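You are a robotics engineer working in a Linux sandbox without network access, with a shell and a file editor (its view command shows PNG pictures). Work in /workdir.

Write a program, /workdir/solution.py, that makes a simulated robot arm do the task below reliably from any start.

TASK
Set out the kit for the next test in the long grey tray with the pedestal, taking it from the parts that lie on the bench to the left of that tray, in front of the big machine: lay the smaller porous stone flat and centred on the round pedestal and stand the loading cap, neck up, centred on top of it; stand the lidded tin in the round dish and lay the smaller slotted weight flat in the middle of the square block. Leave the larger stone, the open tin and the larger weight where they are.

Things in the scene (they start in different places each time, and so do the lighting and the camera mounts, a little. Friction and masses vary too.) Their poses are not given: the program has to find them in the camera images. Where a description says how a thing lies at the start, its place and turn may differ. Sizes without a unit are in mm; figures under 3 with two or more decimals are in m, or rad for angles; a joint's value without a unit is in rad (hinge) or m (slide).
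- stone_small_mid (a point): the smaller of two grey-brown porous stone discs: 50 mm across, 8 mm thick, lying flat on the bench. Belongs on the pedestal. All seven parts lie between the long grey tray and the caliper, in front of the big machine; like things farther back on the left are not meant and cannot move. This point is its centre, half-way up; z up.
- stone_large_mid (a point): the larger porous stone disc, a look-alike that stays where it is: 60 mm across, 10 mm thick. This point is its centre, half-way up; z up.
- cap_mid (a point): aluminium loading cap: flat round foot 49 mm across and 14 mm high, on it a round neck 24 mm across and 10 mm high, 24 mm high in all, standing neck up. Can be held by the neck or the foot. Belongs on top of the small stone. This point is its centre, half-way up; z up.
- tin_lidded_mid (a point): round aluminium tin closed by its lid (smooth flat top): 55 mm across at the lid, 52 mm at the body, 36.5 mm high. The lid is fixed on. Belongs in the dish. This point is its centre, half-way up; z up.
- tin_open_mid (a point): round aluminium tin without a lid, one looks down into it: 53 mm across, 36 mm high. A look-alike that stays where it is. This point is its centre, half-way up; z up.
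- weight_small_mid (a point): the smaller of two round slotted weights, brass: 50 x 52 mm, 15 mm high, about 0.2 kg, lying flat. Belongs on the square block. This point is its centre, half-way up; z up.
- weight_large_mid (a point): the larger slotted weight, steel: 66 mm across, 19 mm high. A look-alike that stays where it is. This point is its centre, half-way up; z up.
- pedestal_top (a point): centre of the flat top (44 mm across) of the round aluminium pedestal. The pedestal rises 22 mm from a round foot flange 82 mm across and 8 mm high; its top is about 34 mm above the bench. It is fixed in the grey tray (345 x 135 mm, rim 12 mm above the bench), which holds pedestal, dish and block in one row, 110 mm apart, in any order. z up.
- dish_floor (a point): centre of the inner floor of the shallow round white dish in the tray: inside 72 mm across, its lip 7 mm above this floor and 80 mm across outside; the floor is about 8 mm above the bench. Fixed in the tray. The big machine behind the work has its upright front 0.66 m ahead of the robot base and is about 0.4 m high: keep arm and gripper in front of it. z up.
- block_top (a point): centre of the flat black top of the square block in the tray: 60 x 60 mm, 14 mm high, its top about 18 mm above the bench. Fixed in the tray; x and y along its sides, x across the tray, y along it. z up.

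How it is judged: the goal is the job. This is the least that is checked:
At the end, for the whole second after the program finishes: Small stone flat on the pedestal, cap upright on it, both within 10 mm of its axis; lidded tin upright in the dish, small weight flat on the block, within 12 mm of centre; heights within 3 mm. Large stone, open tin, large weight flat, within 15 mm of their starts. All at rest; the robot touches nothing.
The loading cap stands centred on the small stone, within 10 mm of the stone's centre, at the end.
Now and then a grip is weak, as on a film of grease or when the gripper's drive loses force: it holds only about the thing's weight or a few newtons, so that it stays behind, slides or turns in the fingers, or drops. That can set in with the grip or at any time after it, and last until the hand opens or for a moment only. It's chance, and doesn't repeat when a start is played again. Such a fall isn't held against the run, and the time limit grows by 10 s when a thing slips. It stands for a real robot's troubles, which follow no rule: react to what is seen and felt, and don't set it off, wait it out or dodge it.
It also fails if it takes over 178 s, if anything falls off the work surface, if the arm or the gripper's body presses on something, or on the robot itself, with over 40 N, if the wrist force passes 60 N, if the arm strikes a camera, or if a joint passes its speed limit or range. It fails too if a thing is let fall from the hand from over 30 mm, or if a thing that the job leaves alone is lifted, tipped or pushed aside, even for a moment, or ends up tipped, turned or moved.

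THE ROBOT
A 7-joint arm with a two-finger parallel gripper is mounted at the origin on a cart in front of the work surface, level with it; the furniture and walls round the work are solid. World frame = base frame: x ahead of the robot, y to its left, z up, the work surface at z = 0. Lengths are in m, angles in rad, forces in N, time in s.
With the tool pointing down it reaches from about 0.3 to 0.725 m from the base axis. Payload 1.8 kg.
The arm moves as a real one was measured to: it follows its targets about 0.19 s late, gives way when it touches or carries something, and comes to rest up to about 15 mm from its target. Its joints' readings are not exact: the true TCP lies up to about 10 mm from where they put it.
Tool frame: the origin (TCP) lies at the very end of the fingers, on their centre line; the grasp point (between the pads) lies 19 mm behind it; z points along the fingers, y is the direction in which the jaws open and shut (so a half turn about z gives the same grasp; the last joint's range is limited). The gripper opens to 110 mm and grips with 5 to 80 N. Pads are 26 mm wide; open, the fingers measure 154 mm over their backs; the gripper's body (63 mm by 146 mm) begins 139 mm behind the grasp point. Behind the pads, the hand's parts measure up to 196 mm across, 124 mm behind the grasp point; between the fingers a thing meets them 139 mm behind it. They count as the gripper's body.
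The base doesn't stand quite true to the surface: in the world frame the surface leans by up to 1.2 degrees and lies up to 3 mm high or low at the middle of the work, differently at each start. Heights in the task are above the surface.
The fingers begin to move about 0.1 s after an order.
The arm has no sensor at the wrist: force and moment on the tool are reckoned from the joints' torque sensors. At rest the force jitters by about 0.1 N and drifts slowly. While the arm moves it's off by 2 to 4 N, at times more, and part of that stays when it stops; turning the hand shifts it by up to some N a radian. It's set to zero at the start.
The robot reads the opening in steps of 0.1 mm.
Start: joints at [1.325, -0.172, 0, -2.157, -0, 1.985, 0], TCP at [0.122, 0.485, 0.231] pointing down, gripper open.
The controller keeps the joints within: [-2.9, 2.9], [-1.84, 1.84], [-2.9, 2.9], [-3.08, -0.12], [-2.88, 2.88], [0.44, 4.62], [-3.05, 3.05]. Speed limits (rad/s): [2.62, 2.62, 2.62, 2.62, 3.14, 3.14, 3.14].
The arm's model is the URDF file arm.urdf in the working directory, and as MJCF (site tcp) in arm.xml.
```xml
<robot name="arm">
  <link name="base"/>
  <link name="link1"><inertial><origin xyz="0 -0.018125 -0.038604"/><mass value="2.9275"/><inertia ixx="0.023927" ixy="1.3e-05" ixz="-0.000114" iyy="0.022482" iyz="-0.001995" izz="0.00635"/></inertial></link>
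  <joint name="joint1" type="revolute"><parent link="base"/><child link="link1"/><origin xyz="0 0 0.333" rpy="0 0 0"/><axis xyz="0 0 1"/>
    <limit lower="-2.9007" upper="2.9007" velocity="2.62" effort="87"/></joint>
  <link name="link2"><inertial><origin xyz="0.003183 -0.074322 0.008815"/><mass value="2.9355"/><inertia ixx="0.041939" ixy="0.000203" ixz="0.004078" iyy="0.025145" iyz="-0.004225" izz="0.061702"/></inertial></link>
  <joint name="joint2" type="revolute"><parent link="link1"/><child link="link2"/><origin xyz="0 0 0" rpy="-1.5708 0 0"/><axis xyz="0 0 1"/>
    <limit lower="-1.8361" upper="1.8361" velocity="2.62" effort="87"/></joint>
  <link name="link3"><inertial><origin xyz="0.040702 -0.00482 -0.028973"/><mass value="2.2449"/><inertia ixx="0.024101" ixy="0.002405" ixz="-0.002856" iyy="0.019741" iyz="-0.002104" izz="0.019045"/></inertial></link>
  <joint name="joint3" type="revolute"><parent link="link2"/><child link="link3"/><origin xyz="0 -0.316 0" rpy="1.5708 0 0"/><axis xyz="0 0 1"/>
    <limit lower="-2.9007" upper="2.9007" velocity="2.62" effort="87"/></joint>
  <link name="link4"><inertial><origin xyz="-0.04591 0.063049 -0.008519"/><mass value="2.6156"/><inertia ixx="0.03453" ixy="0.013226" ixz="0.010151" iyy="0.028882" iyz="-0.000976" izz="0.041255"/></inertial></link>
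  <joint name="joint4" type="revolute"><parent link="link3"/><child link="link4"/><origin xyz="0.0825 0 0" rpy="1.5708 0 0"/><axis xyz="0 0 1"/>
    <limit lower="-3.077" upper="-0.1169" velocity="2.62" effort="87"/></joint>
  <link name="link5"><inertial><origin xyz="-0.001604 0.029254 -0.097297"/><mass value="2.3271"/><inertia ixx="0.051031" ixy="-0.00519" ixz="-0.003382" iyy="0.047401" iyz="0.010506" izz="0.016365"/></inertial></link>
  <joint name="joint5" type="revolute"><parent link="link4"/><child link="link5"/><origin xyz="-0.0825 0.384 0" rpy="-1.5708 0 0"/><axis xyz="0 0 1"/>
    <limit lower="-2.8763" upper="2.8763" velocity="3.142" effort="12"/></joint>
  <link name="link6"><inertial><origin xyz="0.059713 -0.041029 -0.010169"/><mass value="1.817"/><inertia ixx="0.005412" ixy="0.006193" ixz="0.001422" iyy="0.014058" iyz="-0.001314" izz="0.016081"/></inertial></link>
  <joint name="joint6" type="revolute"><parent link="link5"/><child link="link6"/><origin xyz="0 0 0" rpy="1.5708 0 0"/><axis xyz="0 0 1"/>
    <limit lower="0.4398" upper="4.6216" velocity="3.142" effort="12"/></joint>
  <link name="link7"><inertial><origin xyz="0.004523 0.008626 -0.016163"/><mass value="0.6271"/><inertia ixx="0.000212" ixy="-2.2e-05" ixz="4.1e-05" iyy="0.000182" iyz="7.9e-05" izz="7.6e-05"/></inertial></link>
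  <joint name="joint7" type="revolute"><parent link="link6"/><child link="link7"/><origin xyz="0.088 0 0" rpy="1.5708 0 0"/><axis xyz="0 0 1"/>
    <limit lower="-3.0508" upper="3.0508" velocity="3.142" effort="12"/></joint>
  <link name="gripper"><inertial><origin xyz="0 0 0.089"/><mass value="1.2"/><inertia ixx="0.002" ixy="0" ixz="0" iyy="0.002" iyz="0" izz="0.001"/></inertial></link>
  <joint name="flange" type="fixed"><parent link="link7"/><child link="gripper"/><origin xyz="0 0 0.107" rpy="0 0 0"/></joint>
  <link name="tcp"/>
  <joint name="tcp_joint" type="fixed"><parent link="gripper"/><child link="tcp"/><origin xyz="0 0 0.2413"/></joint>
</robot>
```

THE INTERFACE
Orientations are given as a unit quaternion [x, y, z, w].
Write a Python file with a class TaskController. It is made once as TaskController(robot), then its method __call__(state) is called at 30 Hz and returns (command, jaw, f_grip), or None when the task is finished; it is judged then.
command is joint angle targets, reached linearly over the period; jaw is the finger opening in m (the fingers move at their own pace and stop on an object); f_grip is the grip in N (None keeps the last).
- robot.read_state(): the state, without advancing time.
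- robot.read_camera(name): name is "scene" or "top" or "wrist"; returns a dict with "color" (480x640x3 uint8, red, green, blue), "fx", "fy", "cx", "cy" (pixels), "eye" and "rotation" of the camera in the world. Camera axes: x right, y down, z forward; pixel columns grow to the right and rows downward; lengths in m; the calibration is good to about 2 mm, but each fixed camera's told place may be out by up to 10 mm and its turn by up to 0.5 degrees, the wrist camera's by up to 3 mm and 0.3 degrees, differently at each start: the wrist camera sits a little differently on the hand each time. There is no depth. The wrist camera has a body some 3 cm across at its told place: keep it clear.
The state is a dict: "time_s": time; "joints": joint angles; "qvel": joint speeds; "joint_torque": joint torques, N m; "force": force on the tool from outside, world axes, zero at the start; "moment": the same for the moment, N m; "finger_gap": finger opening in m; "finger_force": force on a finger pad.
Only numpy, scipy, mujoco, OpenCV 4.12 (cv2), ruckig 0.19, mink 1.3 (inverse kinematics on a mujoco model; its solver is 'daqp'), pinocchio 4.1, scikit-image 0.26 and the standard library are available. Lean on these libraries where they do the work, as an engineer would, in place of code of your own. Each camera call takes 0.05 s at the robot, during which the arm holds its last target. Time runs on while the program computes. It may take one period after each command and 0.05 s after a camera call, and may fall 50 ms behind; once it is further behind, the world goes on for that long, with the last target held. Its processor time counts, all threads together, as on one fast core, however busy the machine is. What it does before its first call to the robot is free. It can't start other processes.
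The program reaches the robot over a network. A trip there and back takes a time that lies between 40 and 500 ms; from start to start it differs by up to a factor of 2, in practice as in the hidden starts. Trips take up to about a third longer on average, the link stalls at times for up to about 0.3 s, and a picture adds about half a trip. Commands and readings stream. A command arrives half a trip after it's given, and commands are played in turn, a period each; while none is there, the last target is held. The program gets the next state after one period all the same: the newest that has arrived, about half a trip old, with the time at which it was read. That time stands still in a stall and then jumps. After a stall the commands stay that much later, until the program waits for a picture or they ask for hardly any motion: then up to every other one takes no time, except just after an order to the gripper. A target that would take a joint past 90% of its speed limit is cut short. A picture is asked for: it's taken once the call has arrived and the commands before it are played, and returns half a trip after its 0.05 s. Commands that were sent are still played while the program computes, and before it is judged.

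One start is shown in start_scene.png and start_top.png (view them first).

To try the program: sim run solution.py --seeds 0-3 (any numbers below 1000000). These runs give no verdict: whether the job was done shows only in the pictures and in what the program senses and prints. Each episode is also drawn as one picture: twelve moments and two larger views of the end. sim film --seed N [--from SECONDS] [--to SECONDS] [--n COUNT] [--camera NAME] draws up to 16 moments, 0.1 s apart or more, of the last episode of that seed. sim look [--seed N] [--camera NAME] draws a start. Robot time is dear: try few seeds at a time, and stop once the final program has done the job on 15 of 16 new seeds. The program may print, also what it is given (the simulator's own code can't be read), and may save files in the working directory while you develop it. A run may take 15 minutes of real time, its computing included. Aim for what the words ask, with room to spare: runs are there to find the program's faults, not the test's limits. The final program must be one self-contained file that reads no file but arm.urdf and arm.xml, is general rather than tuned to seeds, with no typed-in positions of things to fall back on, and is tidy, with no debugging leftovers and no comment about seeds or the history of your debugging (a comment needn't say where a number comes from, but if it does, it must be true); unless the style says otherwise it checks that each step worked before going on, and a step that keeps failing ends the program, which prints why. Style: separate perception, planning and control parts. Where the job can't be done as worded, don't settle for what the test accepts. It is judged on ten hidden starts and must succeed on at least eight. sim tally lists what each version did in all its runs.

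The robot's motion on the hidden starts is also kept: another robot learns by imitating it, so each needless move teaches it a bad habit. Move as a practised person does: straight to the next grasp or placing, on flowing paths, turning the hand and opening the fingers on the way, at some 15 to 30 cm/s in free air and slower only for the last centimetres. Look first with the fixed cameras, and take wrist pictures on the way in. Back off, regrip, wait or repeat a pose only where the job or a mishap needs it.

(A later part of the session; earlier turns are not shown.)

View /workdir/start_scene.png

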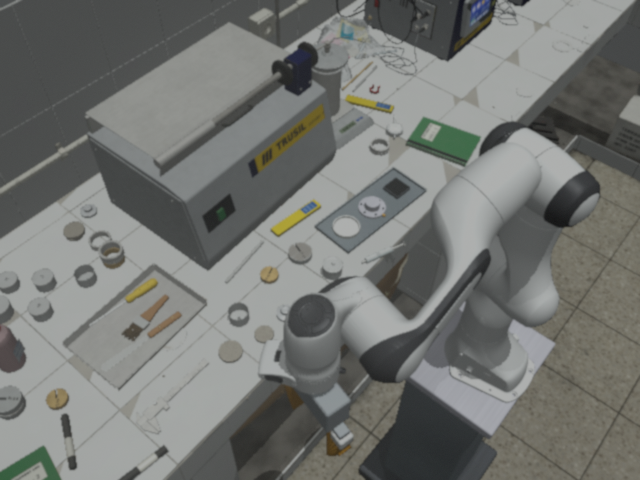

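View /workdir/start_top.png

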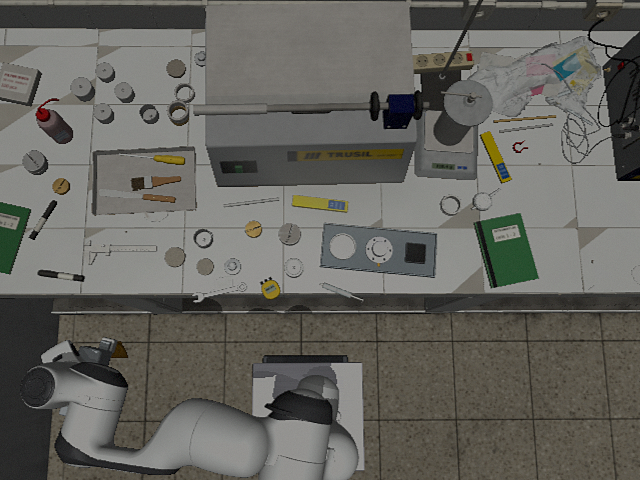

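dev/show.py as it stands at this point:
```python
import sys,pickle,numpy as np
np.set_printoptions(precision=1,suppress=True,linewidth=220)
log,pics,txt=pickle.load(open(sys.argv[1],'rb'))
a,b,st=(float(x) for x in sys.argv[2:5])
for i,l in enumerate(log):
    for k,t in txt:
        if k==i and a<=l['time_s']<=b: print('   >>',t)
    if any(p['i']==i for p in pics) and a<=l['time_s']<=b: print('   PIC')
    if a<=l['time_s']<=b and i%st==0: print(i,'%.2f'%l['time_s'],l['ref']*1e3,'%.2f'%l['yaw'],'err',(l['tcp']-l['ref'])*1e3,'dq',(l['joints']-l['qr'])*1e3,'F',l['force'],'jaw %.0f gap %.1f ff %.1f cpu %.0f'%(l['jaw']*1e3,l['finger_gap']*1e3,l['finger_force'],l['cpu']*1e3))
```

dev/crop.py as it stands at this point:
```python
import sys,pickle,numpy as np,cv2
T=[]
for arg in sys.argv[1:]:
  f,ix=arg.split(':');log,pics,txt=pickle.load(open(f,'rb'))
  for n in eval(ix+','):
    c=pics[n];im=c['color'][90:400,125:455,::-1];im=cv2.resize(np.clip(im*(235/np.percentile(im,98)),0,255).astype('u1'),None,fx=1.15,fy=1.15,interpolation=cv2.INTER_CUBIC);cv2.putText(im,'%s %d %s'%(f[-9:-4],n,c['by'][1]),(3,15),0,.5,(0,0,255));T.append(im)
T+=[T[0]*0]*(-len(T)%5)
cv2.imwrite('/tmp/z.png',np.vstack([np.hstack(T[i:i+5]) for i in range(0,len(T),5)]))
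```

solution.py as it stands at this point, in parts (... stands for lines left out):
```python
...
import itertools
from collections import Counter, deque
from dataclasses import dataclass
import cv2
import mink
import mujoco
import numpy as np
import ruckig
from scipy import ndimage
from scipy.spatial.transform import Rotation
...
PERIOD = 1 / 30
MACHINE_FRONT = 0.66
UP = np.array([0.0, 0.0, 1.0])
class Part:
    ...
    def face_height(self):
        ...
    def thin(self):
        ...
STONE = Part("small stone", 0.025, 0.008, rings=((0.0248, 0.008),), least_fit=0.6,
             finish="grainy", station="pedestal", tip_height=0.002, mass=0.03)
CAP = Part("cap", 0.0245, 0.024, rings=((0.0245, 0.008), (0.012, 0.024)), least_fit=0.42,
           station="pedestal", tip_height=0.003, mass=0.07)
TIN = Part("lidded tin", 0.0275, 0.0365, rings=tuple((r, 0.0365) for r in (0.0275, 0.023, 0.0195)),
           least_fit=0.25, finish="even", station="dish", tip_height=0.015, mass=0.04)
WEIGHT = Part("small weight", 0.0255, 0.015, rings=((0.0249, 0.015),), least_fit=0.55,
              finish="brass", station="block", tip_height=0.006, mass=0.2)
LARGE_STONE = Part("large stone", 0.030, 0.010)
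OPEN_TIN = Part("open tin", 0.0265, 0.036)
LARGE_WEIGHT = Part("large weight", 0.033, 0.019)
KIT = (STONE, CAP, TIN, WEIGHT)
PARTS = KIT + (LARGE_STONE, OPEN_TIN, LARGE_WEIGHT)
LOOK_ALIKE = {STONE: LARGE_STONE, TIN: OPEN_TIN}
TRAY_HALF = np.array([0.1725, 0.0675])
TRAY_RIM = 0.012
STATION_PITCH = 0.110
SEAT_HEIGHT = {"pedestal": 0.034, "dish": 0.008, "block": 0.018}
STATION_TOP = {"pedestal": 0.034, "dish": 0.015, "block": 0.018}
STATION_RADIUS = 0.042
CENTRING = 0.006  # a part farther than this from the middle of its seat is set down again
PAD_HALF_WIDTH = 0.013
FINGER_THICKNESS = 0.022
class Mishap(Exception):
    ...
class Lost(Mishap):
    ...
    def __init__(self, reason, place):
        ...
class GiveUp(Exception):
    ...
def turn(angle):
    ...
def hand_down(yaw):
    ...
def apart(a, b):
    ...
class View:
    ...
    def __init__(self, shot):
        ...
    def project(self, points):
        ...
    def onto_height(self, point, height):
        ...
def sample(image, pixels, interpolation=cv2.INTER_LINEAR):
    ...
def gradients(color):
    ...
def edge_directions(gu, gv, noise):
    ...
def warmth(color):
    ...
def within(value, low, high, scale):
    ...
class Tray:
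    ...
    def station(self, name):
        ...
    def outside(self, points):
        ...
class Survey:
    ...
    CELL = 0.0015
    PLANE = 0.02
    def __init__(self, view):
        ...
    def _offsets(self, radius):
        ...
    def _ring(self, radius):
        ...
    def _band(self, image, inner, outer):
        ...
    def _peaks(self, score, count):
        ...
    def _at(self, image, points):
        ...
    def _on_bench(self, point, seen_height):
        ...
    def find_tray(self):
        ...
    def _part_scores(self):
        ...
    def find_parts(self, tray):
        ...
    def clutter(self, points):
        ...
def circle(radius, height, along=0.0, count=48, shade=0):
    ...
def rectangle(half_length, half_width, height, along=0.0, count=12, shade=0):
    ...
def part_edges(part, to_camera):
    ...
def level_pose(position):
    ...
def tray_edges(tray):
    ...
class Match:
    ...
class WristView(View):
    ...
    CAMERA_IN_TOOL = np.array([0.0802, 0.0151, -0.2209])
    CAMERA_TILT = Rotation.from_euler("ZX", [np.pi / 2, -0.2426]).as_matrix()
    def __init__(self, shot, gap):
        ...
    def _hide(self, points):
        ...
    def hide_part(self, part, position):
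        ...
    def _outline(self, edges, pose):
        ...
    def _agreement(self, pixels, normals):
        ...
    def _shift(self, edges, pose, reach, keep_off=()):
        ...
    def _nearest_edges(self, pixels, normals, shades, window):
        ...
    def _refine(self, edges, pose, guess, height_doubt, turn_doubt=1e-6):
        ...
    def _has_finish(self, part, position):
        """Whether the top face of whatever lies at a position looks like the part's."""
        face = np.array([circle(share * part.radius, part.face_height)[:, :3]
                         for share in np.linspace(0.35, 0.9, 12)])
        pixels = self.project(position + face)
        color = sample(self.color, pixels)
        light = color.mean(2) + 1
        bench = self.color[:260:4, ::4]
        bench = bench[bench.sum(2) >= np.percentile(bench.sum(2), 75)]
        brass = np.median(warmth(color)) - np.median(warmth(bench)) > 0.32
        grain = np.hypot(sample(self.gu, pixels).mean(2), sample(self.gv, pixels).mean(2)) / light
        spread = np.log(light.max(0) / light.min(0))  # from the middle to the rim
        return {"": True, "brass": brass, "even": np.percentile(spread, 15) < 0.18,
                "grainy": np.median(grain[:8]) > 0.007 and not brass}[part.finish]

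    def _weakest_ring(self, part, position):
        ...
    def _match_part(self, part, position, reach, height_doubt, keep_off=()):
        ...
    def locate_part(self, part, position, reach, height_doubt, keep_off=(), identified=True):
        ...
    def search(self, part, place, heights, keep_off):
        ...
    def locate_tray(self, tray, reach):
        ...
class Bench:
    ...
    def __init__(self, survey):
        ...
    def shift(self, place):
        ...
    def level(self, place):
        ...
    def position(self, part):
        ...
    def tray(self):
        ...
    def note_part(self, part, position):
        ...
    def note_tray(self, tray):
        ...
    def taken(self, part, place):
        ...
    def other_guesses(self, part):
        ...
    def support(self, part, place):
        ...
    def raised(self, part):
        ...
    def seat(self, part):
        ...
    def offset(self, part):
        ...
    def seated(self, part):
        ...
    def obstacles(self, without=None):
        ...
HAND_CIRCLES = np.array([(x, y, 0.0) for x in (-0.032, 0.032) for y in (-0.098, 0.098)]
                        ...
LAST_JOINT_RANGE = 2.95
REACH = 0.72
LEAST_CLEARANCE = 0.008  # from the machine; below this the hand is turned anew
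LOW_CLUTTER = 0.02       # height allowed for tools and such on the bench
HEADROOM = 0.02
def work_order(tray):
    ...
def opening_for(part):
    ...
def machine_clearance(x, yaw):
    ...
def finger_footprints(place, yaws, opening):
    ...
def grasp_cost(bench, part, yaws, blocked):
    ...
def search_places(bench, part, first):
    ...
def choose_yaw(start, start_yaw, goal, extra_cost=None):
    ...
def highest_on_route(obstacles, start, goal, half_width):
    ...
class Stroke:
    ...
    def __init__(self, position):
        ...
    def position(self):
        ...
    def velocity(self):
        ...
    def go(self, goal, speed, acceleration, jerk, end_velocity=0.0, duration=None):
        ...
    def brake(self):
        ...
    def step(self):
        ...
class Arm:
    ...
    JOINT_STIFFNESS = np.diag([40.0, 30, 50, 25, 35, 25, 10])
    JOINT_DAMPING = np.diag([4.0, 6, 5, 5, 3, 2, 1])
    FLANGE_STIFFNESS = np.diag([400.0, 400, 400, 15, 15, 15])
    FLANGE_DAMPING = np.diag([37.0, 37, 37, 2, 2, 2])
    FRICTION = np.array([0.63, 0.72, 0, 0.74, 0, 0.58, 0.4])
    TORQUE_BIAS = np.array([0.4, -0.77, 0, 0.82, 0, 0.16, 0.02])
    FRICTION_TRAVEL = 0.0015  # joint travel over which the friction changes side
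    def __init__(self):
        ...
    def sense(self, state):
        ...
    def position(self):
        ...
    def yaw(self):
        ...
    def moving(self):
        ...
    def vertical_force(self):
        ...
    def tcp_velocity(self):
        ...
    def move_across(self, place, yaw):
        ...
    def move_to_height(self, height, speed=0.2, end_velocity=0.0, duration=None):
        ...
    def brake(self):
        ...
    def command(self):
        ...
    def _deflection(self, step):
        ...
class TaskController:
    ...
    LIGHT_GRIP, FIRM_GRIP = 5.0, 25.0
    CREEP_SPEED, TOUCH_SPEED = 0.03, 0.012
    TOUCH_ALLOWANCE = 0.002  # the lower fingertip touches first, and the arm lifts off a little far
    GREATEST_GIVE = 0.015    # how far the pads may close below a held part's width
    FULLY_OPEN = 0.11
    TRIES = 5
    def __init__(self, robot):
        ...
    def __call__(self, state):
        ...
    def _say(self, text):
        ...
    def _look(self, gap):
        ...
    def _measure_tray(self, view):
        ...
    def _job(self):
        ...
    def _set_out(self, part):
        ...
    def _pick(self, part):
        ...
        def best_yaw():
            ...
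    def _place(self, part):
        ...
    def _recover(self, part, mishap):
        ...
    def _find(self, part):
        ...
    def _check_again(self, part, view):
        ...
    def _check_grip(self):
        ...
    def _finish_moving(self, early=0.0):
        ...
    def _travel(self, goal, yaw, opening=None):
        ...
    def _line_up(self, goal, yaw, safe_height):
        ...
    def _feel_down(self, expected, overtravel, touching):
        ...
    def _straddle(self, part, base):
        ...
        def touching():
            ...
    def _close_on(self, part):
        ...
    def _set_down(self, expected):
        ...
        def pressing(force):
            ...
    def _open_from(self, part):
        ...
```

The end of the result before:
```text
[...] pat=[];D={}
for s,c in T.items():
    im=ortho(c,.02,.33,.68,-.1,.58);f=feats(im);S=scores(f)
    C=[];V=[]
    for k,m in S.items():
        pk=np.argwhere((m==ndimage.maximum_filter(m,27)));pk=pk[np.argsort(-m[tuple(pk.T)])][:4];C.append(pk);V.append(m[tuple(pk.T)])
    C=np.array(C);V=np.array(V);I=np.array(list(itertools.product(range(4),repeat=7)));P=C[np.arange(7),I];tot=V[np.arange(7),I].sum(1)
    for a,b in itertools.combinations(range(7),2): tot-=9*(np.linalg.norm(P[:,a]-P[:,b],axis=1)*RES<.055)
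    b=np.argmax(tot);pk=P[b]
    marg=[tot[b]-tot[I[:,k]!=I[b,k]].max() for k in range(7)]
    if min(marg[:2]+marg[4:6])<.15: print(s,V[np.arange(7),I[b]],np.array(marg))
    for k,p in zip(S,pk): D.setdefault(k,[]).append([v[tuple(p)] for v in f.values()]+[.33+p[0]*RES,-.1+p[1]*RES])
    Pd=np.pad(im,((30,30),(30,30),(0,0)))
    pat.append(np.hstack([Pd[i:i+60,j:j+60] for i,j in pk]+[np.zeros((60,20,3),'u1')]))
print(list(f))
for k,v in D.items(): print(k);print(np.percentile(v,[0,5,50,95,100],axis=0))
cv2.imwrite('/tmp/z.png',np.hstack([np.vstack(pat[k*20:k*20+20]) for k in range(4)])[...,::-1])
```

```bash
cd /workdir && python - <<'E'
s=open('/workdir/solution.py').read()
def rep(a,b):
    global s
    assert s.count(a)==1,(a,s.count(a)); s=s.replace(a,b)
rep('brass = np.median(warmth(color)) - np.median(warmth(bench)) > 0.32','tint = np.median(warmth(color)) - np.median(warmth(bench))')
rep('''        return {"": True, "brass": brass, "even"''','''        return {"": True, "brass": tint > 0.26, "even"''')
rep('0.007 and not brass}','0.007 and tint < 0.35}')
open('/workdir/solution.py','w').write(s)
E
cat dev/show.py; python dev/show.py data/r_216762256.pkl 3 18.5 3; python dev/crop.py data/r_216762256.pkl:1,2,3,4,5,6,7,8
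```

View /tmp/z.png

```text
import sys,pickle,numpy as np
np.set_printoptions(precision=1,suppress=True,linewidth=220)
log,pics,txt=pickle.load(open(sys.argv[1],'rb'))
a,b,st=(float(x) for x in sys.argv[2:5])
for i,l in enumerate(log):
    for k,t in txt:
        if k==i and a<=l['time_s']<=b: print('   >>',t)
    if any(p['i']==i for p in pics) and a<=l['time_s']<=b: print('   PIC')
    if a<=l['time_s']<=b and i%st==0: print(i,'%.2f'%l['time_s'],l['ref']*1e3,'%.2f'%l['yaw'],'err',(l['tcp']-l['ref'])*1e3,'dq',(l['joints']-l['qr'])*1e3,'F',l['force'],'jaw %.0f gap %.1f ff %.1f cpu %.0f'%(l['jaw']*1e3,l['finger_gap']*1e3,l['finger_force'],l['cpu']*1e3))
72 3.09 [433.  159.8  68.5] 1.27 err [-7.4 -7.  17.7] dq [ -1.5 -63.5  -7.9 -18.7   0.  -42.3  -8.5] F [-0.7  0.8  1.7] jaw 71 gap 71.0 ff 0.0 cpu 0
75 3.19 [437.1 163.3  51.8] 1.27 err [-10.5 -10.1  32.3] dq [  -5.4 -104.9   -7.9  -22.1    0.   -81.   -12.4] F [-2.1  0.4  2.5] jaw 71 gap 71.0 ff 0.0 cpu 0
78 3.28 [437.9 164.   36. ] 1.27 err [-7.6 -8.  40.5] dq [  -3.2 -114.8   -7.9   -8.8    0.  -104.5   -9.7] F [-0.8  1.3  2.7] jaw 71 gap 71.0 ff 0.0 cpu 0
81 3.38 [437.9 164.   23.1] 1.27 err [-2.6 -3.8 38. ] dq [   2.   -95.9   -7.9    5.8    0.  -101.1   -4.4] F [-0.9  1.   0.3] jaw 71 gap 71.0 ff 0.0 cpu 0
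84 3.49 [437.9 164.   11. ] 1.27 err [-0.5 -1.7 31. ] dq [  4.8 -74.8  -7.9   9.7   0.  -86.2  -1.6] F [-1.8  0.8  1. ] jaw 71 gap 71.0 ff 0.0 cpu 1
87 3.58 [437.9 164.    4.4] 1.27 err [-0.6 -1.8 24.7] dq [  4.9 -61.3  -7.9   6.1   0.  -70.   -1.5] F [-1.2 -0.3  1.3] jaw 71 gap 71.0 ff 0.0 cpu 1
90 3.69 [437.9 164.    3.4] 1.27 err [-0.3 -1.8 12.6] dq [  4.9 -32.2  -7.9   2.    0.  -36.1  -1.4] F [-1.4  0.3  0.6] jaw 71 gap 71.0 ff 0.0 cpu 0
93 3.78 [437.9 164.    3.4] 1.27 err [-0.1 -1.7  3.7] dq [  4.9 -10.   -7.9   0.2   0.  -11.8  -1.4] F [ 0.3  0.6 -1.1] jaw 28 gap 71.0 ff 0.0 cpu 0
96 3.89 [437.9 164.    3.4] 1.27 err [ 0.3 -1.6  0.7] dq [ 4.9 -2.  -7.9 -0.   0.  -2.7 -1.4] F [ 0.9  0.1 -0.2] jaw 28 gap 71.0 ff 0.0 cpu 1
99 3.99 [437.9 164.    3.4] 1.27 err [ 0.7 -1.5  0.8] dq [ 4.9 -2.  -7.9 -0.   0.  -1.4 -1.3] F [1.2 0.  0.4] jaw 28 gap 64.2 ff 0.0 cpu 1
102 4.09 [437.9 164.    3.4] 1.27 err [ 0.8 -1.4  0.7] dq [ 5.  -1.8 -7.9 -0.2  0.  -0.6 -1.3] F [ 0.8 -0.5  0.8] jaw 28 gap 45.9 ff 25.0 cpu 2
105 4.19 [437.9 164.    5.8] 1.27 err [ 0.8 -1.4 -1.6] dq [ 5.   4.  -7.9 -0.6  0.   5.7 -1.3] F [ 0.8 -0.5  0.8] jaw 28 gap 45.9 ff 25.0 cpu 0
108 4.28 [437.9 164.   15.1] 1.27 err [  0.8  -1.4 -10.9] dq [ 5.1 27.1 -7.9 -2.7  0.  30.8 -1.2] F [ 0.2 -0.5  1.2] jaw 28 gap 44.3 ff 25.0 cpu 0
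111 4.37 [438.  163.8  30.4] 1.27 err [  0.8  -1.1 -26.1] dq [ 5.6 63.5 -7.9 -7.6  0.  72.5 -0.7] F [ 0.4 -0.5 -0.7] jaw 28 gap 44.3 ff 25.0 cpu 0
114 4.49 [438.4 160.2  46.2] 1.27 err [  0.7   2.7 -36.1] dq [ 13.1  87.1  -7.9 -11.8   0.  101.7   6.8] F [ 1.  -0.7 -1.9] jaw 28 gap 42.9 ff 24.9 cpu 0
   >> small weight: it slipped from the fingers
117 4.59 [439.7 149.6  56.7] 1.27 err [  0.8  13.9 -32.2] dq [35.6 83.3 -7.9 -3.8  0.  92.1 29.2] F [ 1.8  0.2 -1.8] jaw 71 gap 30.9 ff 0.0 cpu 0
120 4.68 [441.  134.4  59.8] 1.27 err [  1.3  29.2 -18.2] dq [66.4 61.6 -7.9 14.1  0.  56.1 60.1] F [0.7 2.1 1.3] jaw 71 gap 28.4 ff 0.0 cpu 1
123 4.79 [442.  119.5  59.9] 1.27 err [ 2. 37. -2.] dq [82.5 31.2 -7.9 28.7  0.  12.8 76. ] F [0.4 2.2 2.4] jaw 71 gap 28.6 ff 0.0 cpu 0
126 4.88 [442.7 109.8  59.9] 1.27 err [ 2.  32.8  3. ] dq [75.  17.6 -7.9 28.9  0.  -4.1 69.5] F [-0.   2.6  2.5] jaw 71 gap 54.0 ff 0.0 cpu 1
129 4.99 [443.  107.   59.9] 1.27 err [ 0.7 16.7  0.9] dq [42.6 11.1 -7.9 16.4  0.  -5.1 38.1] F [-0.   0.2  0.1] jaw 71 gap 69.3 ff 0.0 cpu 0
132 5.08 [443.1 106.9  59.9] 1.27 err [ 0.4  4.4 -1. ] dq [16.9  8.4 -7.9  7.8  0.  -2.7 12.5] F [-0.1 -0.6  0. ] jaw 110 gap 70.7 ff 0.0 cpu 0
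135 5.19 [442.7 108.8  60.9] 1.27 err [ 1.2 -3.2 -2.6] dq [ 0.2  9.1 -7.9  3.4  0.   2.6 -5.2] F [ 0.4 -1.2  0.5] jaw 110 gap 71.0 ff 0.0 cpu 1
138 5.28 [442.1 117.1  67.6] 1.27 err [  2.  -11.2  -9.1] dq [-17.8  18.8  -7.3  -6.2   0.   22.8 -23.7] F [ 0.7 -0.1  0.2] jaw 110 gap 71.0 ff 0.0 cpu 0
141 5.38 [441.6 131.3  80.8] 1.27 err [  2.7 -25.2 -21.8] dq [-47.8  35.3  -7.  -27.4   0.   61.4 -53.8] F [ 0.7 -0.6 -0.1] jaw 110 gap 82.6 ff 0.0 cpu 0
144 5.48 [441.1 146.7  95.1] 1.27 err [  3.  -36.3 -33. ] dq [-70.7  44.6  -7.  -51.4   0.   96.7 -76.6] F [ 0.4 -1.7 -1. ] jaw 110 gap 106.7 ff 0.0 cpu 0
147 5.59 [440.6 158.3 104.8] 1.27 err [  3.  -34.3 -30.8] dq [-65.6  35.2  -7.  -54.4   0.   91.5 -72.4] F [-1.  -1.2 -0.8] jaw 110 gap 109.7 ff 0.0 cpu 0
150 5.68 [440.  162.8 107.4] 1.27 err [  3.7 -23.2 -18.9] dq [-43.1  19.2  -6.9 -36.3   0.   59.7 -50.7] F [-1.1  0.4  0.1] jaw 110 gap 110.0 ff 0.0 cpu 1
153 5.79 [439.9 163.3 107.4] 1.27 err [ 3.5 -7.6 -4.5] dq [-11.5   5.2  -6.8  -9.    0.   19.7 -19.3] F [0.4 1.2 0.1] jaw 110 gap 110.0 ff 0.0 cpu 0
   >> small weight found
   PIC
156 6.55 [439.3 162.8 107.1] 1.27 err [1.7 0.3 0.7] dq [ 5.9  3.  -7.   5.3  0.  -1.5 -2. ] F [ 0.5 -0.1 -1.7] jaw 71 gap 110.0 ff 0.0 cpu 0
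159 6.66 [434.7 159.2 103.2] 1.26 err [6.3 3.9 4.6] dq [  9.7  12.   -7.   27.1   0.  -14.3 -11. ] F [ 0.4 -0.2 -1.7] jaw 71 gap 110.0 ff 0.0 cpu 0
162 6.74 [424.  150.9  96.4] 1.23 err [17.  12.2 11.5] dq [ 18.8  36.8  -7.   75.2   0.  -37.6 -31.3] F [ 0.6 -0.2 -1.7] jaw 71 gap 103.2 ff 0.0 cpu 0
165 6.86 [408.4 138.9  89.4] 1.19 err [29.6 22.6 16.1] dq [ 31.9  73.6  -7.  129.3   0.  -56.6 -53.1] F [ 1.7  1.  -0.3] jaw 71 gap 74.9 ff 0.0 cpu 0
168 6.95 [391.8 126.   82.5] 1.14 err [38.4 29.6 16.4] dq [ 42.2 105.3  -7.  163.6   0.  -61.6 -69.3] F [ 1.4  1.6 -1.3] jaw 71 gap 71.6 ff 0.0 cpu 1
171 7.05 [378.  115.4  75.5] 1.10 err [38.8 29.5 15.7] dq [ 44.6 109.7  -7.  164.2   0.  -60.5 -68.2] F [-0.1  1.6 -1. ] jaw 71 gap 71.0 ff 0.0 cpu 1
174 7.14 [370.2 109.3  68.8] 1.08 err [31.8 23.7 16.3] dq [ 38.3  83.2  -7.  137.4   0.  -61.1 -53.6] F [-0.1  1.8 -1.1] jaw 71 gap 71.0 ff 0.0 cpu 0
177 7.26 [367.9 107.5  65.5] 1.08 err [16.  11.1 12.2] dq [ 21.   34.   -7.   74.4   0.  -46.9 -25.6] F [-1.2 -1.1 -1.2] jaw 71 gap 71.0 ff 0.0 cpu 1
   PIC
180 7.36 [367.8 107.5  65.3] 1.07 err [5.2 2.9 6. ] dq [  8.9   8.2  -7.   28.8   0.  -26.   -8.3] F [-0.2  0.  -1. ] jaw 71 gap 71.0 ff 0.0 cpu 21
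183 7.70 [368.6 108.8  63. ] 1.07 err [ 0.2 -1.3  3. ] dq [ 1.7 -8.5 -7.   1.2  0.  -9.1 -2.6] F [0.8 0.9 0.6] jaw 71 gap 71.0 ff 0.0 cpu 0
186 7.80 [369.5 110.3  53.8] 1.07 err [-0.4 -2.8 12.5] dq [ -1.4 -37.6  -7.    4.1   0.  -39.9  -5.7] F [0.7 1.  0.6] jaw 71 gap 71.0 ff 0.0 cpu 0
189 7.90 [369.6 110.4  40. ] 1.07 err [-0.3 -2.6 25.4] dq [ -1.  -72.1  -7.   12.8   0.  -83.2  -5.3] F [0.5 0.9 1.3] jaw 71 gap 71.0 ff 0.0 cpu 0
192 7.99 [369.6 110.4  27.5] 1.07 err [ 0.6 -1.1 31.9] dq [   2.3  -88.5   -7.    18.9    0.  -106.4   -2.3] F [1.1 2.1 1.9] jaw 71 gap 71.0 ff 0.0 cpu 0
195 8.08 [369.6 110.4  21.5] 1.07 err [ 0.4 -0.7 26. ] dq [  3.5 -73.8  -7.   14.6   0.  -88.8  -1.3] F [2.2 2.5 0.4] jaw 71 gap 71.0 ff 0.0 cpu 0
198 8.20 [369.6 110.4  20.7] 1.07 err [-0.7 -1.1 10. ] dq [  3.6 -30.6  -7.    4.4   0.  -37.7  -1.3] F [ 1.   2.4 -1.8] jaw 71 gap 71.0 ff 0.0 cpu 0
201 8.30 [369.6 110.4  20.7] 1.07 err [-0.7 -1.1  1.5] dq [ 3.7 -5.4 -7.   0.5  0.  -8.7 -1.3] F [ 1.7  2.1 -2.3] jaw 28 gap 71.0 ff 0.0 cpu 0
204 8.39 [369.6 110.4  20.7] 1.07 err [-0.1 -0.9  0.4] dq [ 3.7 -1.3 -6.9  0.2  0.  -2.5 -1.3] F [ 1.5  1.6 -0.4] jaw 28 gap 71.0 ff 0.0 cpu 0
207 8.50 [369.6 110.4  20.7] 1.07 err [ 0.5 -0.8  0.5] dq [ 3.7 -1.4 -7.   0.2  0.  -0.9 -1.3] F [ 1.2  1.3 -0.9] jaw 28 gap 61.9 ff 0.0 cpu 0
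210 8.60 [369.6 110.4  20.7] 1.07 err [ 0.5 -0.8  0.5] dq [ 3.7 -1.4 -7.   0.2  0.  -0.9 -1.3] F [ 1.2  1.3 -0.8] jaw 28 gap 33.9 ff 0.0 cpu 0
213 8.70 [369.6 110.4  20.7] 1.07 err [ 0.5 -0.8  0.5] dq [ 3.7 -1.4 -7.   0.2  0.  -0.9 -1.3] F [ 1.1  1.4 -0.7] jaw 28 gap 28.7 ff 0.0 cpu 0
   >> small weight: the fingers closed to 28 mm
216 8.80 [369.6 110.4  20.7] 1.07 err [ 0.5 -0.8  0.5] dq [ 3.7 -1.4 -7.   0.2  0.  -0.9 -1.3] F [ 1.1  1.4 -0.7] jaw 71 gap 28.1 ff 0.0 cpu 0
219 8.88 [369.6 110.4  20.7] 1.07 err [ 0.5 -0.8  0.5] dq [ 3.7 -1.4 -7.   0.2  0.  -0.9 -1.3] F [ 1.1  1.4 -0.7] jaw 71 gap 28.0 ff 0.0 cpu 1
222 9.00 [369.6 110.4  21. ] 1.07 err [ 0.5 -0.8  0.2] dq [ 3.7 -0.5 -7.   0.1  0.   0.1 -1.3] F [ 1.1  1.5 -0.7] jaw 71 gap 37.1 ff 0.0 cpu 0
225 9.09 [369.6 110.4  25.3] 1.07 err [ 0.5 -0.8 -4.1] dq [ 3.7 12.4 -7.  -1.6  0.  14.7 -1.3] F [ 1.2  1.4 -0.8] jaw 110 gap 63.9 ff 0.0 cpu 0
228 9.20 [369.6 110.4  37.3] 1.07 err [  0.5  -0.8 -16.1] dq [ 3.7 47.3 -7.  -7.5  0.  55.4 -1.3] F [ 1.2  1.4 -0.6] jaw 110 gap 70.3 ff 0.0 cpu 0
231 9.28 [369.6 110.4  55.7] 1.07 err [  0.6  -0.7 -34. ] dq [  3.7  96.3  -7.  -19.2   0.  116.7  -1.3] F [ 1.5  1.2 -1.9] jaw 110 gap 70.9 ff 0.0 cpu 0
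234 9.39 [369.6 110.4  75.7] 1.07 err [  0.5  -0.7 -47.3] dq [  3.8 126.1  -7.  -33.2   0.  160.3  -1.3] F [ 1.   0.9 -3.1] jaw 110 gap 82.6 ff 0.0 cpu 0
237 9.48 [369.6 110.4  93.4] 1.07 err [  1.4  -0.3 -51. ] dq [  3.8 128.3  -7.  -41.9   0.  172.6  -1.3] F [ 1.1  0.2 -2.2] jaw 110 gap 105.2 ff 0.0 cpu 0
240 9.60 [369.6 110.4 104. ] 1.07 err [  3.1   0.3 -37.4] dq [  3.9  89.6  -7.  -34.5   0.  129.6  -1.3] F [ 0.4  1.1 -0.2] jaw 110 gap 109.7 ff 0.0 cpu 0
243 9.69 [369.6 110.4 107.3] 1.07 err [  3.7   0.6 -21.9] dq [  3.9  52.5  -7.  -20.9   0.   80.   -1.3] F [0.1 0.9 0.4] jaw 110 gap 110.0 ff 0.0 cpu 0
   >> small weight found
   PIC
246 9.80 [369.6 110.4 107.4] 1.07 err [ 3.3  0.5 -5.7] dq [ 3.9 16.3 -7.  -4.4  0.  27.  -1.3] F [0.2 1.1 1.8] jaw 71 gap 110.0 ff 0.0 cpu 355
249 10.41 [371.1 111.6 106.4] 1.07 err [-0.9 -1.4  1.4] dq [ 2.  -7.8 -7.  -2.8  0.  -4.2 -4.2] F [-0.9  0.7 -0.3] jaw 71 gap 110.0 ff 0.0 cpu 1
252 10.49 [377.6 116.7 100.5] 1.07 err [-7.4 -6.6  7.4] dq [ -5.6 -45.   -7.  -18.8   0.  -25.4 -16.5] F [-0.9  0.7 -0.5] jaw 71 gap 110.0 ff 0.0 cpu 0
255 10.60 [390.2 126.6  91.9] 1.06 err [-19.9 -16.2  15.7] dq [ -19.  -108.6   -7.   -54.2    0.   -54.   -38.3] F [-1.3  0.1  0.2] jaw 71 gap 90.1 ff 0.0 cpu 1
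258 10.70 [406.2 139.2  83.3] 1.05 err [-32.2 -25.8  21. ] dq [ -30.7 -164.    -7.   -97.4    0.   -65.3  -58.5] F [-0.7 -1.4  1. ] jaw 71 gap 73.4 ff 0.0 cpu 0
261 10.81 [421.8 151.5  74.7] 1.04 err [-36.8 -29.6  21. ] dq [ -32.7 -177.3   -7.  -121.5    0.   -53.2  -63.8] F [-0.7 -0.6  1.2] jaw 71 gap 71.2 ff 0.0 cpu 0
264 10.91 [433.2 160.5  66.2] 1.03 err [-32.3 -26.5  21.6] dq [ -26.5 -160.3   -7.  -111.7    0.   -44.3  -54.7] F [ 0.9 -0.6  0.8] jaw 71 gap 71.0 ff 0.0 cpu 0
267 11.01 [438.4 164.6  59.6] 1.03 err [-20.4 -17.9  20.8] dq [ -15.3 -117.9   -6.9  -73.4    0.   -38.4  -35.7] F [ 1.  -0.8 -1.4] jaw 71 gap 71.0 ff 0.0 cpu 0
270 11.09 [439.4 165.3  58.2] 1.02 err [-9.7 -9.7 15.6] dq [ -5.9 -71.3  -7.  -37.4   0.  -27.4 -18.8] F [ 1.9 -0.4  0. ] jaw 71 gap 71.0 ff 0.0 cpu 0
   PIC
273 11.43 [439.2 165.1  57.9] 1.02 err [-0.2 -1.5  1.8] dq [ 4.1 -7.  -7.  -3.4  0.  -1.6 -1.2] F [-0.4 -1.7 -0.4] jaw 71 gap 71.0 ff 0.0 cpu 0
276 11.52 [438.4 164.2  53.6] 1.02 err [ 0.7 -0.4  6.2] dq [  5.4 -13.4  -7.    3.    0.  -14.1   0.1] F [-0.3 -1.6 -0.4] jaw 71 gap 71.0 ff 0.0 cpu 1
279 11.62 [438.4 164.1  42.1] 1.02 err [ 0.9 -0.3 17.7] dq [  5.5 -38.4  -7.    9.7   0.  -45.7   0.2] F [ 0.1 -1.5 -0.1] jaw 71 gap 71.0 ff 0.0 cpu 0
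282 11.73 [438.4 164.1  27.3] 1.02 err [ 0.4 -0.5 30.7] dq [  5.5 -69.3  -7.   14.3   0.  -82.1   0.2] F [ 0.2 -1.3  1.5] jaw 71 gap 71.0 ff 0.0 cpu 0
285 11.83 [438.4 164.1  13.2] 1.02 err [-0.1 -0.7 36. ] dq [  5.5 -85.1  -7.   12.6   0.  -96.9  -0.2] F [-1.1 -0.5  2. ] jaw 71 gap 71.0 ff 0.0 cpu 0
288 11.93 [438.4 164.1   4.8] 1.02 err [-0.4 -1.  29.3] dq [  5.4 -71.6  -7.    7.7   0.  -80.4  -0.5] F [-0.3 -0.1 -1.3] jaw 71 gap 71.0 ff 0.0 cpu 0
291 12.03 [438.4 164.1   2.9] 1.02 err [-0.8 -1.2 15.4] dq [  5.3 -39.1  -7.    2.8   0.  -44.5  -0.8] F [-0.4  1.1 -1.6] jaw 71 gap 71.0 ff 0.0 cpu 0
294 12.13 [438.4 164.1   2.9] 1.02 err [-0.7 -1.3  3.7] dq [  5.2 -10.   -7.    0.5   0.  -13.5  -0.9] F [ 0.2  0.4 -2.5] jaw 28 gap 71.0 ff 0.0 cpu 0
297 12.23 [438.4 164.1   2.9] 1.02 err [-0.2 -1.2  0. ] dq [ 5.2 -0.2 -7.   0.3  0.  -2.4 -1. ] F [ 0.1  0.7 -1.2] jaw 28 gap 71.0 ff 0.0 cpu 0
300 12.32 [438.4 164.1   2.9] 1.02 err [ 0.5 -0.9  0.2] dq [ 5.2 -0.3 -7.   0.3  0.  -0.5 -1. ] F [ 0.3  0.9 -0.3] jaw 28 gap 71.0 ff 0.0 cpu 0
303 12.43 [438.4 164.1   2.9] 1.02 err [ 0.6 -0.9  0.2] dq [ 5.2 -0.3 -7.   0.3  0.  -0.2 -1. ] F [-0.1 -0.  -0.5] jaw 28 gap 45.3 ff 24.0 cpu 0
306 12.52 [438.4 164.1   3.2] 1.02 err [ 0.6 -0.9 -0.1] dq [ 5.2  0.5 -7.   0.2  0.   0.7 -1. ] F [ 0.1  1.  -0.2] jaw 28 gap 44.4 ff 25.0 cpu 0
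309 12.61 [438.4 164.1   7.5] 1.02 err [ 0.6 -0.9 -4.4] dq [ 5.2 11.2 -7.  -0.5  0.  12.2 -1. ] F [0.  0.9 0.2] jaw 28 gap 44.4 ff 25.0 cpu 0
312 12.71 [438.4 164.1  19.3] 1.02 err [  0.6  -0.9 -16.2] dq [ 5.2 40.1 -7.  -3.5  0.  44.1 -1. ] F [0.1 1.  0.3] jaw 28 gap 44.5 ff 22.4 cpu 0
315 12.83 [438.5 163.3  35.6] 1.02 err [  0.8   0.1 -31. ] dq [ 6.9 75.4 -7.  -8.9  0.  85.9  0.7] F [ 0.3  0.9 -3.4] jaw 28 gap 44.5 ff 22.3 cpu 0
318 12.93 [439.2 157.6  50.3] 1.02 err [  0.2   5.9 -38.7] dq [ 19.   94.2  -7.  -10.8   0.  107.1  12.8] F [-1.1  1.1 -3.9] jaw 28 gap 43.5 ff 22.3 cpu 0
   >> small weight: it slipped from the fingers
321 13.03 [440.8 144.3  58.3] 1.02 err [  1.2  19.8 -30.2] dq [46.2 82.7 -7.   1.8  0.  87.7 40.3] F [ 0.   0.3 -1.9] jaw 71 gap 30.6 ff 0.0 cpu 0
324 13.13 [442.4 126.4  59.9] 1.02 err [  1.7  35.5 -11.5] dq [78.2 50.9 -7.  22.3  0.  38.7 72.3] F [-0.3  3.   0.6] jaw 71 gap 28.3 ff 0.0 cpu 0
327 13.23 [443.7 108.9  59.9] 1.02 err [ 1.8 42.9  1.1] dq [94.6 27.2 -7.  33.5  0.   3.8 89.4] F [0.4 2.6 2.1] jaw 71 gap 28.6 ff 0.0 cpu 0
330 13.32 [444.6  96.6  59.9] 1.02 err [ 1.4 39.   3.5] dq [87.9 17.7 -7.  30.6  0.  -6.2 83.8] F [0.9 1.5 0.6] jaw 71 gap 54.0 ff 0.0 cpu 1
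333 13.41 [445.1  91.8  59.9] 1.02 err [ 0.  26.9  1.2] dq [64.  13.9 -7.  20.7  0.  -6.5 60.7] F [ 0.6 -0.   0.4] jaw 71 gap 68.1 ff 0.0 cpu 0
336 13.53 [445.2  91.2  59.9] 1.02 err [ 0.2  7.2 -1.2] dq [22.   9.4 -7.   8.2  0.  -1.8 18.8] F [ 0.1 -0.1  1.8] jaw 71 gap 70.7 ff 0.0 cpu 0
339 13.61 [445.   92.1  60.2] 1.02 err [ 0.9  0.  -1.9] dq [ 6.4  8.7 -7.   5.1  0.   0.6  2.5] F [ 1.3 -0.8  2.4] jaw 110 gap 70.9 ff 0.0 cpu 0
342 13.72 [444.5  97.9  64.5] 1.02 err [ 1.8 -7.4 -5.9] dq [-10.2  14.9  -6.8  -0.8   0.   13.5 -15.4] F [0.8 0.7 2.6] jaw 110 gap 71.0 ff 0.0 cpu 0
345 13.83 [444.  111.2  76. ] 1.02 err [  2.5 -20.5 -16.9] dq [-38.9  30.3  -6.4 -17.9   0.   47.2 -44.1] F [0.8 0.5 2.4] jaw 110 gap 77.8 ff 0.0 cpu 1
348 13.93 [443.6 129.1  90.6] 1.02 err [  2.9 -35.9 -29.6] dq [-71.4  42.7  -6.4 -43.6   0.   87.4 -76.7] F [ 1.2 -0.9  0.7] jaw 110 gap 104.3 ff 0.0 cpu 0
351 14.03 [443.1 146.7 102.4] 1.02 err [  2.8 -44.8 -34.4] dq [-88.9  38.8  -6.4 -62.    0.  102.4 -94.9] F [ 0.6 -0.2  0.2] jaw 110 gap 109.2 ff 0.0 cpu 1
354 14.13 [442.6 158.9 107. ] 1.02 err [  3.3 -38.7 -23.6] dq [-75.5  16.2  -6.3 -54.1   0.   74.  -82.5] F [-0.8  1.1  1.3] jaw 110 gap 110.0 ff 0.0 cpu 1
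357 14.22 [442.2 163.7 107.4] 1.02 err [  3.9 -25.7 -10.2] dq [-48.7   0.1  -6.2 -31.7   0.   37.3 -56.3] F [-0.1  0.6  0.9] jaw 110 gap 110.0 ff 0.0 cpu 0
360 14.32 [442.  164.2 107.4] 1.02 err [  3.4 -10.   -0.7] dq [-16.7  -4.   -6.2  -8.2   0.    9.9 -24.1] F [0.9 2.  1.6] jaw 110 gap 110.0 ff 0.0 cpu 0
   >> small weight found
   PIC
363 14.92 [441.3 164.5 107.1] 1.02 err [ 1.2 -1.   0.6] dq [ 3.1  0.4 -6.3  1.8  0.  -0.2 -5.6] F [ 0.2 -0.3  0.6] jaw 71 gap 110.0 ff 0.0 cpu 0
366 15.00 [439.3 165.6 102.9] 1.00 err [ 3.3 -2.   4.8] dq [ -0.5  -2.5  -6.3  11.1   0.  -12.3 -32.5] F [ 0.2 -0.3  0.5] jaw 71 gap 110.0 ff 0.0 cpu 0
369 15.12 [437.2 166.6  93.8] 0.94 err [ 5.3 -3.  13.8] dq [ -4.  -14.2  -6.3  24.9   0.  -37.9 -92.5] F [ 0.3 -0.4  0.8] jaw 71 gap 100.9 ff 0.0 cpu 1
372 15.22 [435.1 167.7  84.1] 0.86 err [ 5.6 -3.3 21.6] dq [  -4.9  -27.8   -6.3   33.5    0.   -61.3 -158.8] F [1.  0.8 2.2] jaw 71 gap 75.8 ff 0.0 cpu 0
375 15.32 [433.1 168.7  74.3] 0.78 err [ 5.  -3.6 24.1] dq [  -5.2  -35.3   -6.3   33.2    0.   -69.7 -202.2] F [0.6 1.3 1.8] jaw 71 gap 71.6 ff 0.0 cpu 1
378 15.43 [431.  169.7  64.6] 0.71 err [ 4.5 -4.1 22.8] dq [  -5.7  -36.    -6.3   29.7    0.   -68.2 -188.7] F [2.1 0.5 0.8] jaw 71 gap 71.0 ff 0.0 cpu 0
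381 15.52 [428.9 170.8  57. ] 0.68 err [ 4.7 -4.4 21.5] dq [  -6.6  -34.7   -6.3   27.8    0.   -65.2 -142.9] F [0.7 0.9 0.3] jaw 71 gap 71.0 ff 0.0 cpu 0
384 15.61 [427.8 171.4  55.1] 0.68 err [ 4.1 -4.1 14.8] dq [ -5.5 -23.   -6.3  20.6   0.  -46.  -77.4] F [ 1.3  1.5 -0.4] jaw 71 gap 71.0 ff 0.0 cpu 0
   PIC
387 15.95 [427.7 171.6  54.8] 0.67 err [ 0.5 -1.2  0.4] dq [ 3.3 -1.1 -6.3  0.1  0.  -1.  -0.3] F [0.4 1.9 0.1] jaw 71 gap 71.0 ff 0.0 cpu 0
390 16.06 [427.2 172.9  50.5] 0.67 err [ 1.1 -2.4  4.8] dq [  0.4 -10.7  -6.3   2.4   0.  -12.2  -3.2] F [0.5 1.5 0.2] jaw 71 gap 71.0 ff 0.0 cpu 0
393 16.16 [427.2 173.   39. ] 0.67 err [ 1.2 -2.5 16.3] dq [  0.2 -36.7  -6.3   8.5   0.  -44.2  -3.5] F [0.5 1.3 0.5] jaw 71 gap 71.0 ff 0.0 cpu 0
396 16.26 [427.2 173.   24.2] 0.67 err [ 0.7 -1.5 29. ] dq [  2.6 -67.   -6.3  13.4   0.  -79.9  -1.7] F [0.6 1.9 1. ] jaw 71 gap 71.0 ff 0.0 cpu 1
399 16.34 [427.2 173.   11. ] 0.67 err [ 0.1 -0.8 35.6] dq [  4.4 -85.1  -6.3  13.6   0.  -99.3  -0.3] F [-0.6  1.1  1. ] jaw 71 gap 71.0 ff 0.0 cpu 0
402 16.45 [427.2 173.    4.3] 0.67 err [-0.5 -1.1 27.2] dq [  4.5 -67.7  -6.3   7.6   0.  -77.3  -0.3] F [-0.5  1.4  0.5] jaw 71 gap 71.0 ff 0.0 cpu 1
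405 16.55 [427.2 173.    3.4] 0.67 err [-0.7 -1.3 13.2] dq [  4.5 -34.2  -6.3   2.6   0.  -39.7  -0.3] F [-0.4  1.9 -1.1] jaw 71 gap 71.0 ff 0.0 cpu 0
408 16.65 [427.2 173.    3.4] 0.67 err [-0.6 -1.3  2.8] dq [  4.5  -7.8  -6.3   0.4   0.  -11.1  -0.3] F [-0.4  1.7 -2.2] jaw 28 gap 71.0 ff 0.0 cpu 1
411 16.74 [427.2 173.    3.4] 0.67 err [-0.1 -1.1  0.2] dq [ 4.5 -0.7 -6.3  0.3  0.  -2.6 -0.3] F [ 0.2  1.2 -1.5] jaw 28 gap 71.0 ff 0.0 cpu 0
414 16.86 [427.2 173.    3.4] 0.67 err [ 0.6 -0.8  0.4] dq [ 4.5 -0.8 -6.3  0.3  0.  -0.7 -0.3] F [-0.1  1.4 -0.6] jaw 28 gap 66.2 ff 0.0 cpu 1
417 16.96 [427.2 173.    3.4] 0.67 err [ 0.6 -0.8  0.4] dq [ 4.5 -0.8 -6.3  0.3  0.  -0.6 -0.3] F [ 0.1  1.  -0.8] jaw 28 gap 44.4 ff 25.0 cpu 0
420 17.05 [427.2 173.    4.4] 0.67 err [ 0.6 -0.8 -0.6] dq [ 4.5  1.7 -6.3  0.1  0.   2.2 -0.3] F [ 0.1  1.1 -0.8] jaw 28 gap 44.4 ff 25.0 cpu 0
423 17.15 [427.2 173.   11.1] 0.67 err [ 0.6 -0.8 -7.3] dq [ 4.5 18.7 -6.3 -1.3  0.  20.5 -0.3] F [ 0.1  1.  -0.8] jaw 28 gap 44.4 ff 25.0 cpu 2
426 17.25 [427.2 173.   24.9] 0.67 err [  0.6  -0.8 -21.1] dq [ 4.5 52.9 -6.3 -5.3  0.  58.8 -0.2] F [-0.   1.  -0.9] jaw 28 gap 44.4 ff 25.0 cpu 1
429 17.35 [427.5 171.   41.3] 0.67 err [  0.5   1.2 -35.6] dq [  8.6  87.7  -6.3 -10.7   0.   99.8   3.9] F [ 0.7  1.6 -4. ] jaw 28 gap 44.4 ff 25.0 cpu 1
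432 17.46 [428.6 162.8  54. ] 0.67 err [ -0.5   9.6 -37.9] dq [ 26.2  95.6  -6.3  -8.6   0.  105.7  21.4] F [-0.5  1.7 -3.5] jaw 28 gap 44.4 ff 25.0 cpu 0
435 17.55 [430.8 146.7  59.4] 0.67 err [ -1.5  26.1 -27.9] dq [60.9 81.2 -6.3  6.3  0.  78.1 56.3] F [ 0.5  2.7 -1.8] jaw 28 gap 44.4 ff 25.0 cpu 0
438 17.66 [434.1 123.4  59.9] 0.67 err [ -3.   46.  -10.2] dq [103.7  50.3  -6.3  25.8   0.   30.   98.5] F [-0.1  4.   1.7] jaw 28 gap 44.4 ff 25.0 cpu 0
441 17.75 [437.8  96.9  59.9] 0.67 err [-4.9 61.6 -0.7] dq [139.1  31.6  -6.3  34.1   0.    2.9 134.5] F [0.1 2.2 2.7] jaw 28 gap 44.4 ff 25.0 cpu 0
444 17.85 [441.5  70.2  59.9] 0.67 err [-6.1 67.8  1.6] dq [155.2  20.1  -6.3  28.    0.   -4.  151.9] F [ 0.8  3.7 -0.6] jaw 28 gap 44.4 ff 25.0 cpu 1
447 17.95 [445.2  43.4  59.9] 0.67 err [-7.3 67.6  0.3] dq [157.2  11.8  -6.4  14.9   0.   -3.5 155.2] F [ 0.1  1.2 -0.9] jaw 28 gap 44.4 ff 25.0 cpu 0
450 18.02 [448.9  16.7  59.9] 0.67 err [-8.6 75.8 -0.3] dq [176.2   3.2  -6.6   3.3   0.   -1.1 174.6] F [ 1.2  0.7 -0.9] jaw 28 gap 44.4 ff 25.0 cpu 0
453 18.16 [452.7 -10.1  59.9] 0.67 err [-6.9 64.7 -0.4] dq [150.6  -8.7  -6.8 -11.5   0.    2.3 148.9] F [-0.3  0.8 -1.8] jaw 28 gap 44.4 ff 25.0 cpu 0
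456 18.25 [456.4 -36.8  59.9] 0.67 err [-7.9 67.5 -0.2] dq [155.4 -22.3  -6.9 -27.3   0.    5.2 153.5] F [ 0.6  1.1 -1.2] jaw 28 gap 44.4 ff 25.0 cpu 0
459 18.35 [460.1 -63.6  59.9] 0.67 err [-8.2 69.   0.5] dq [155.8 -36.7  -6.9 -43.3   0.    8.9 153.4] F [-1.6  1.3 -2.2] jaw 28 gap 44.4 ff 25.0 cpu 0
462 18.46 [463.8 -90.3  59.9] 0.67 err [-8.  67.9  1.3] dq [149.7 -49.   -6.9 -56.8   0.   11.7 146.7] F [ 1.5  0.4 -1.7] jaw 28 gap 44.4 ff 25.0 cpu 0
```

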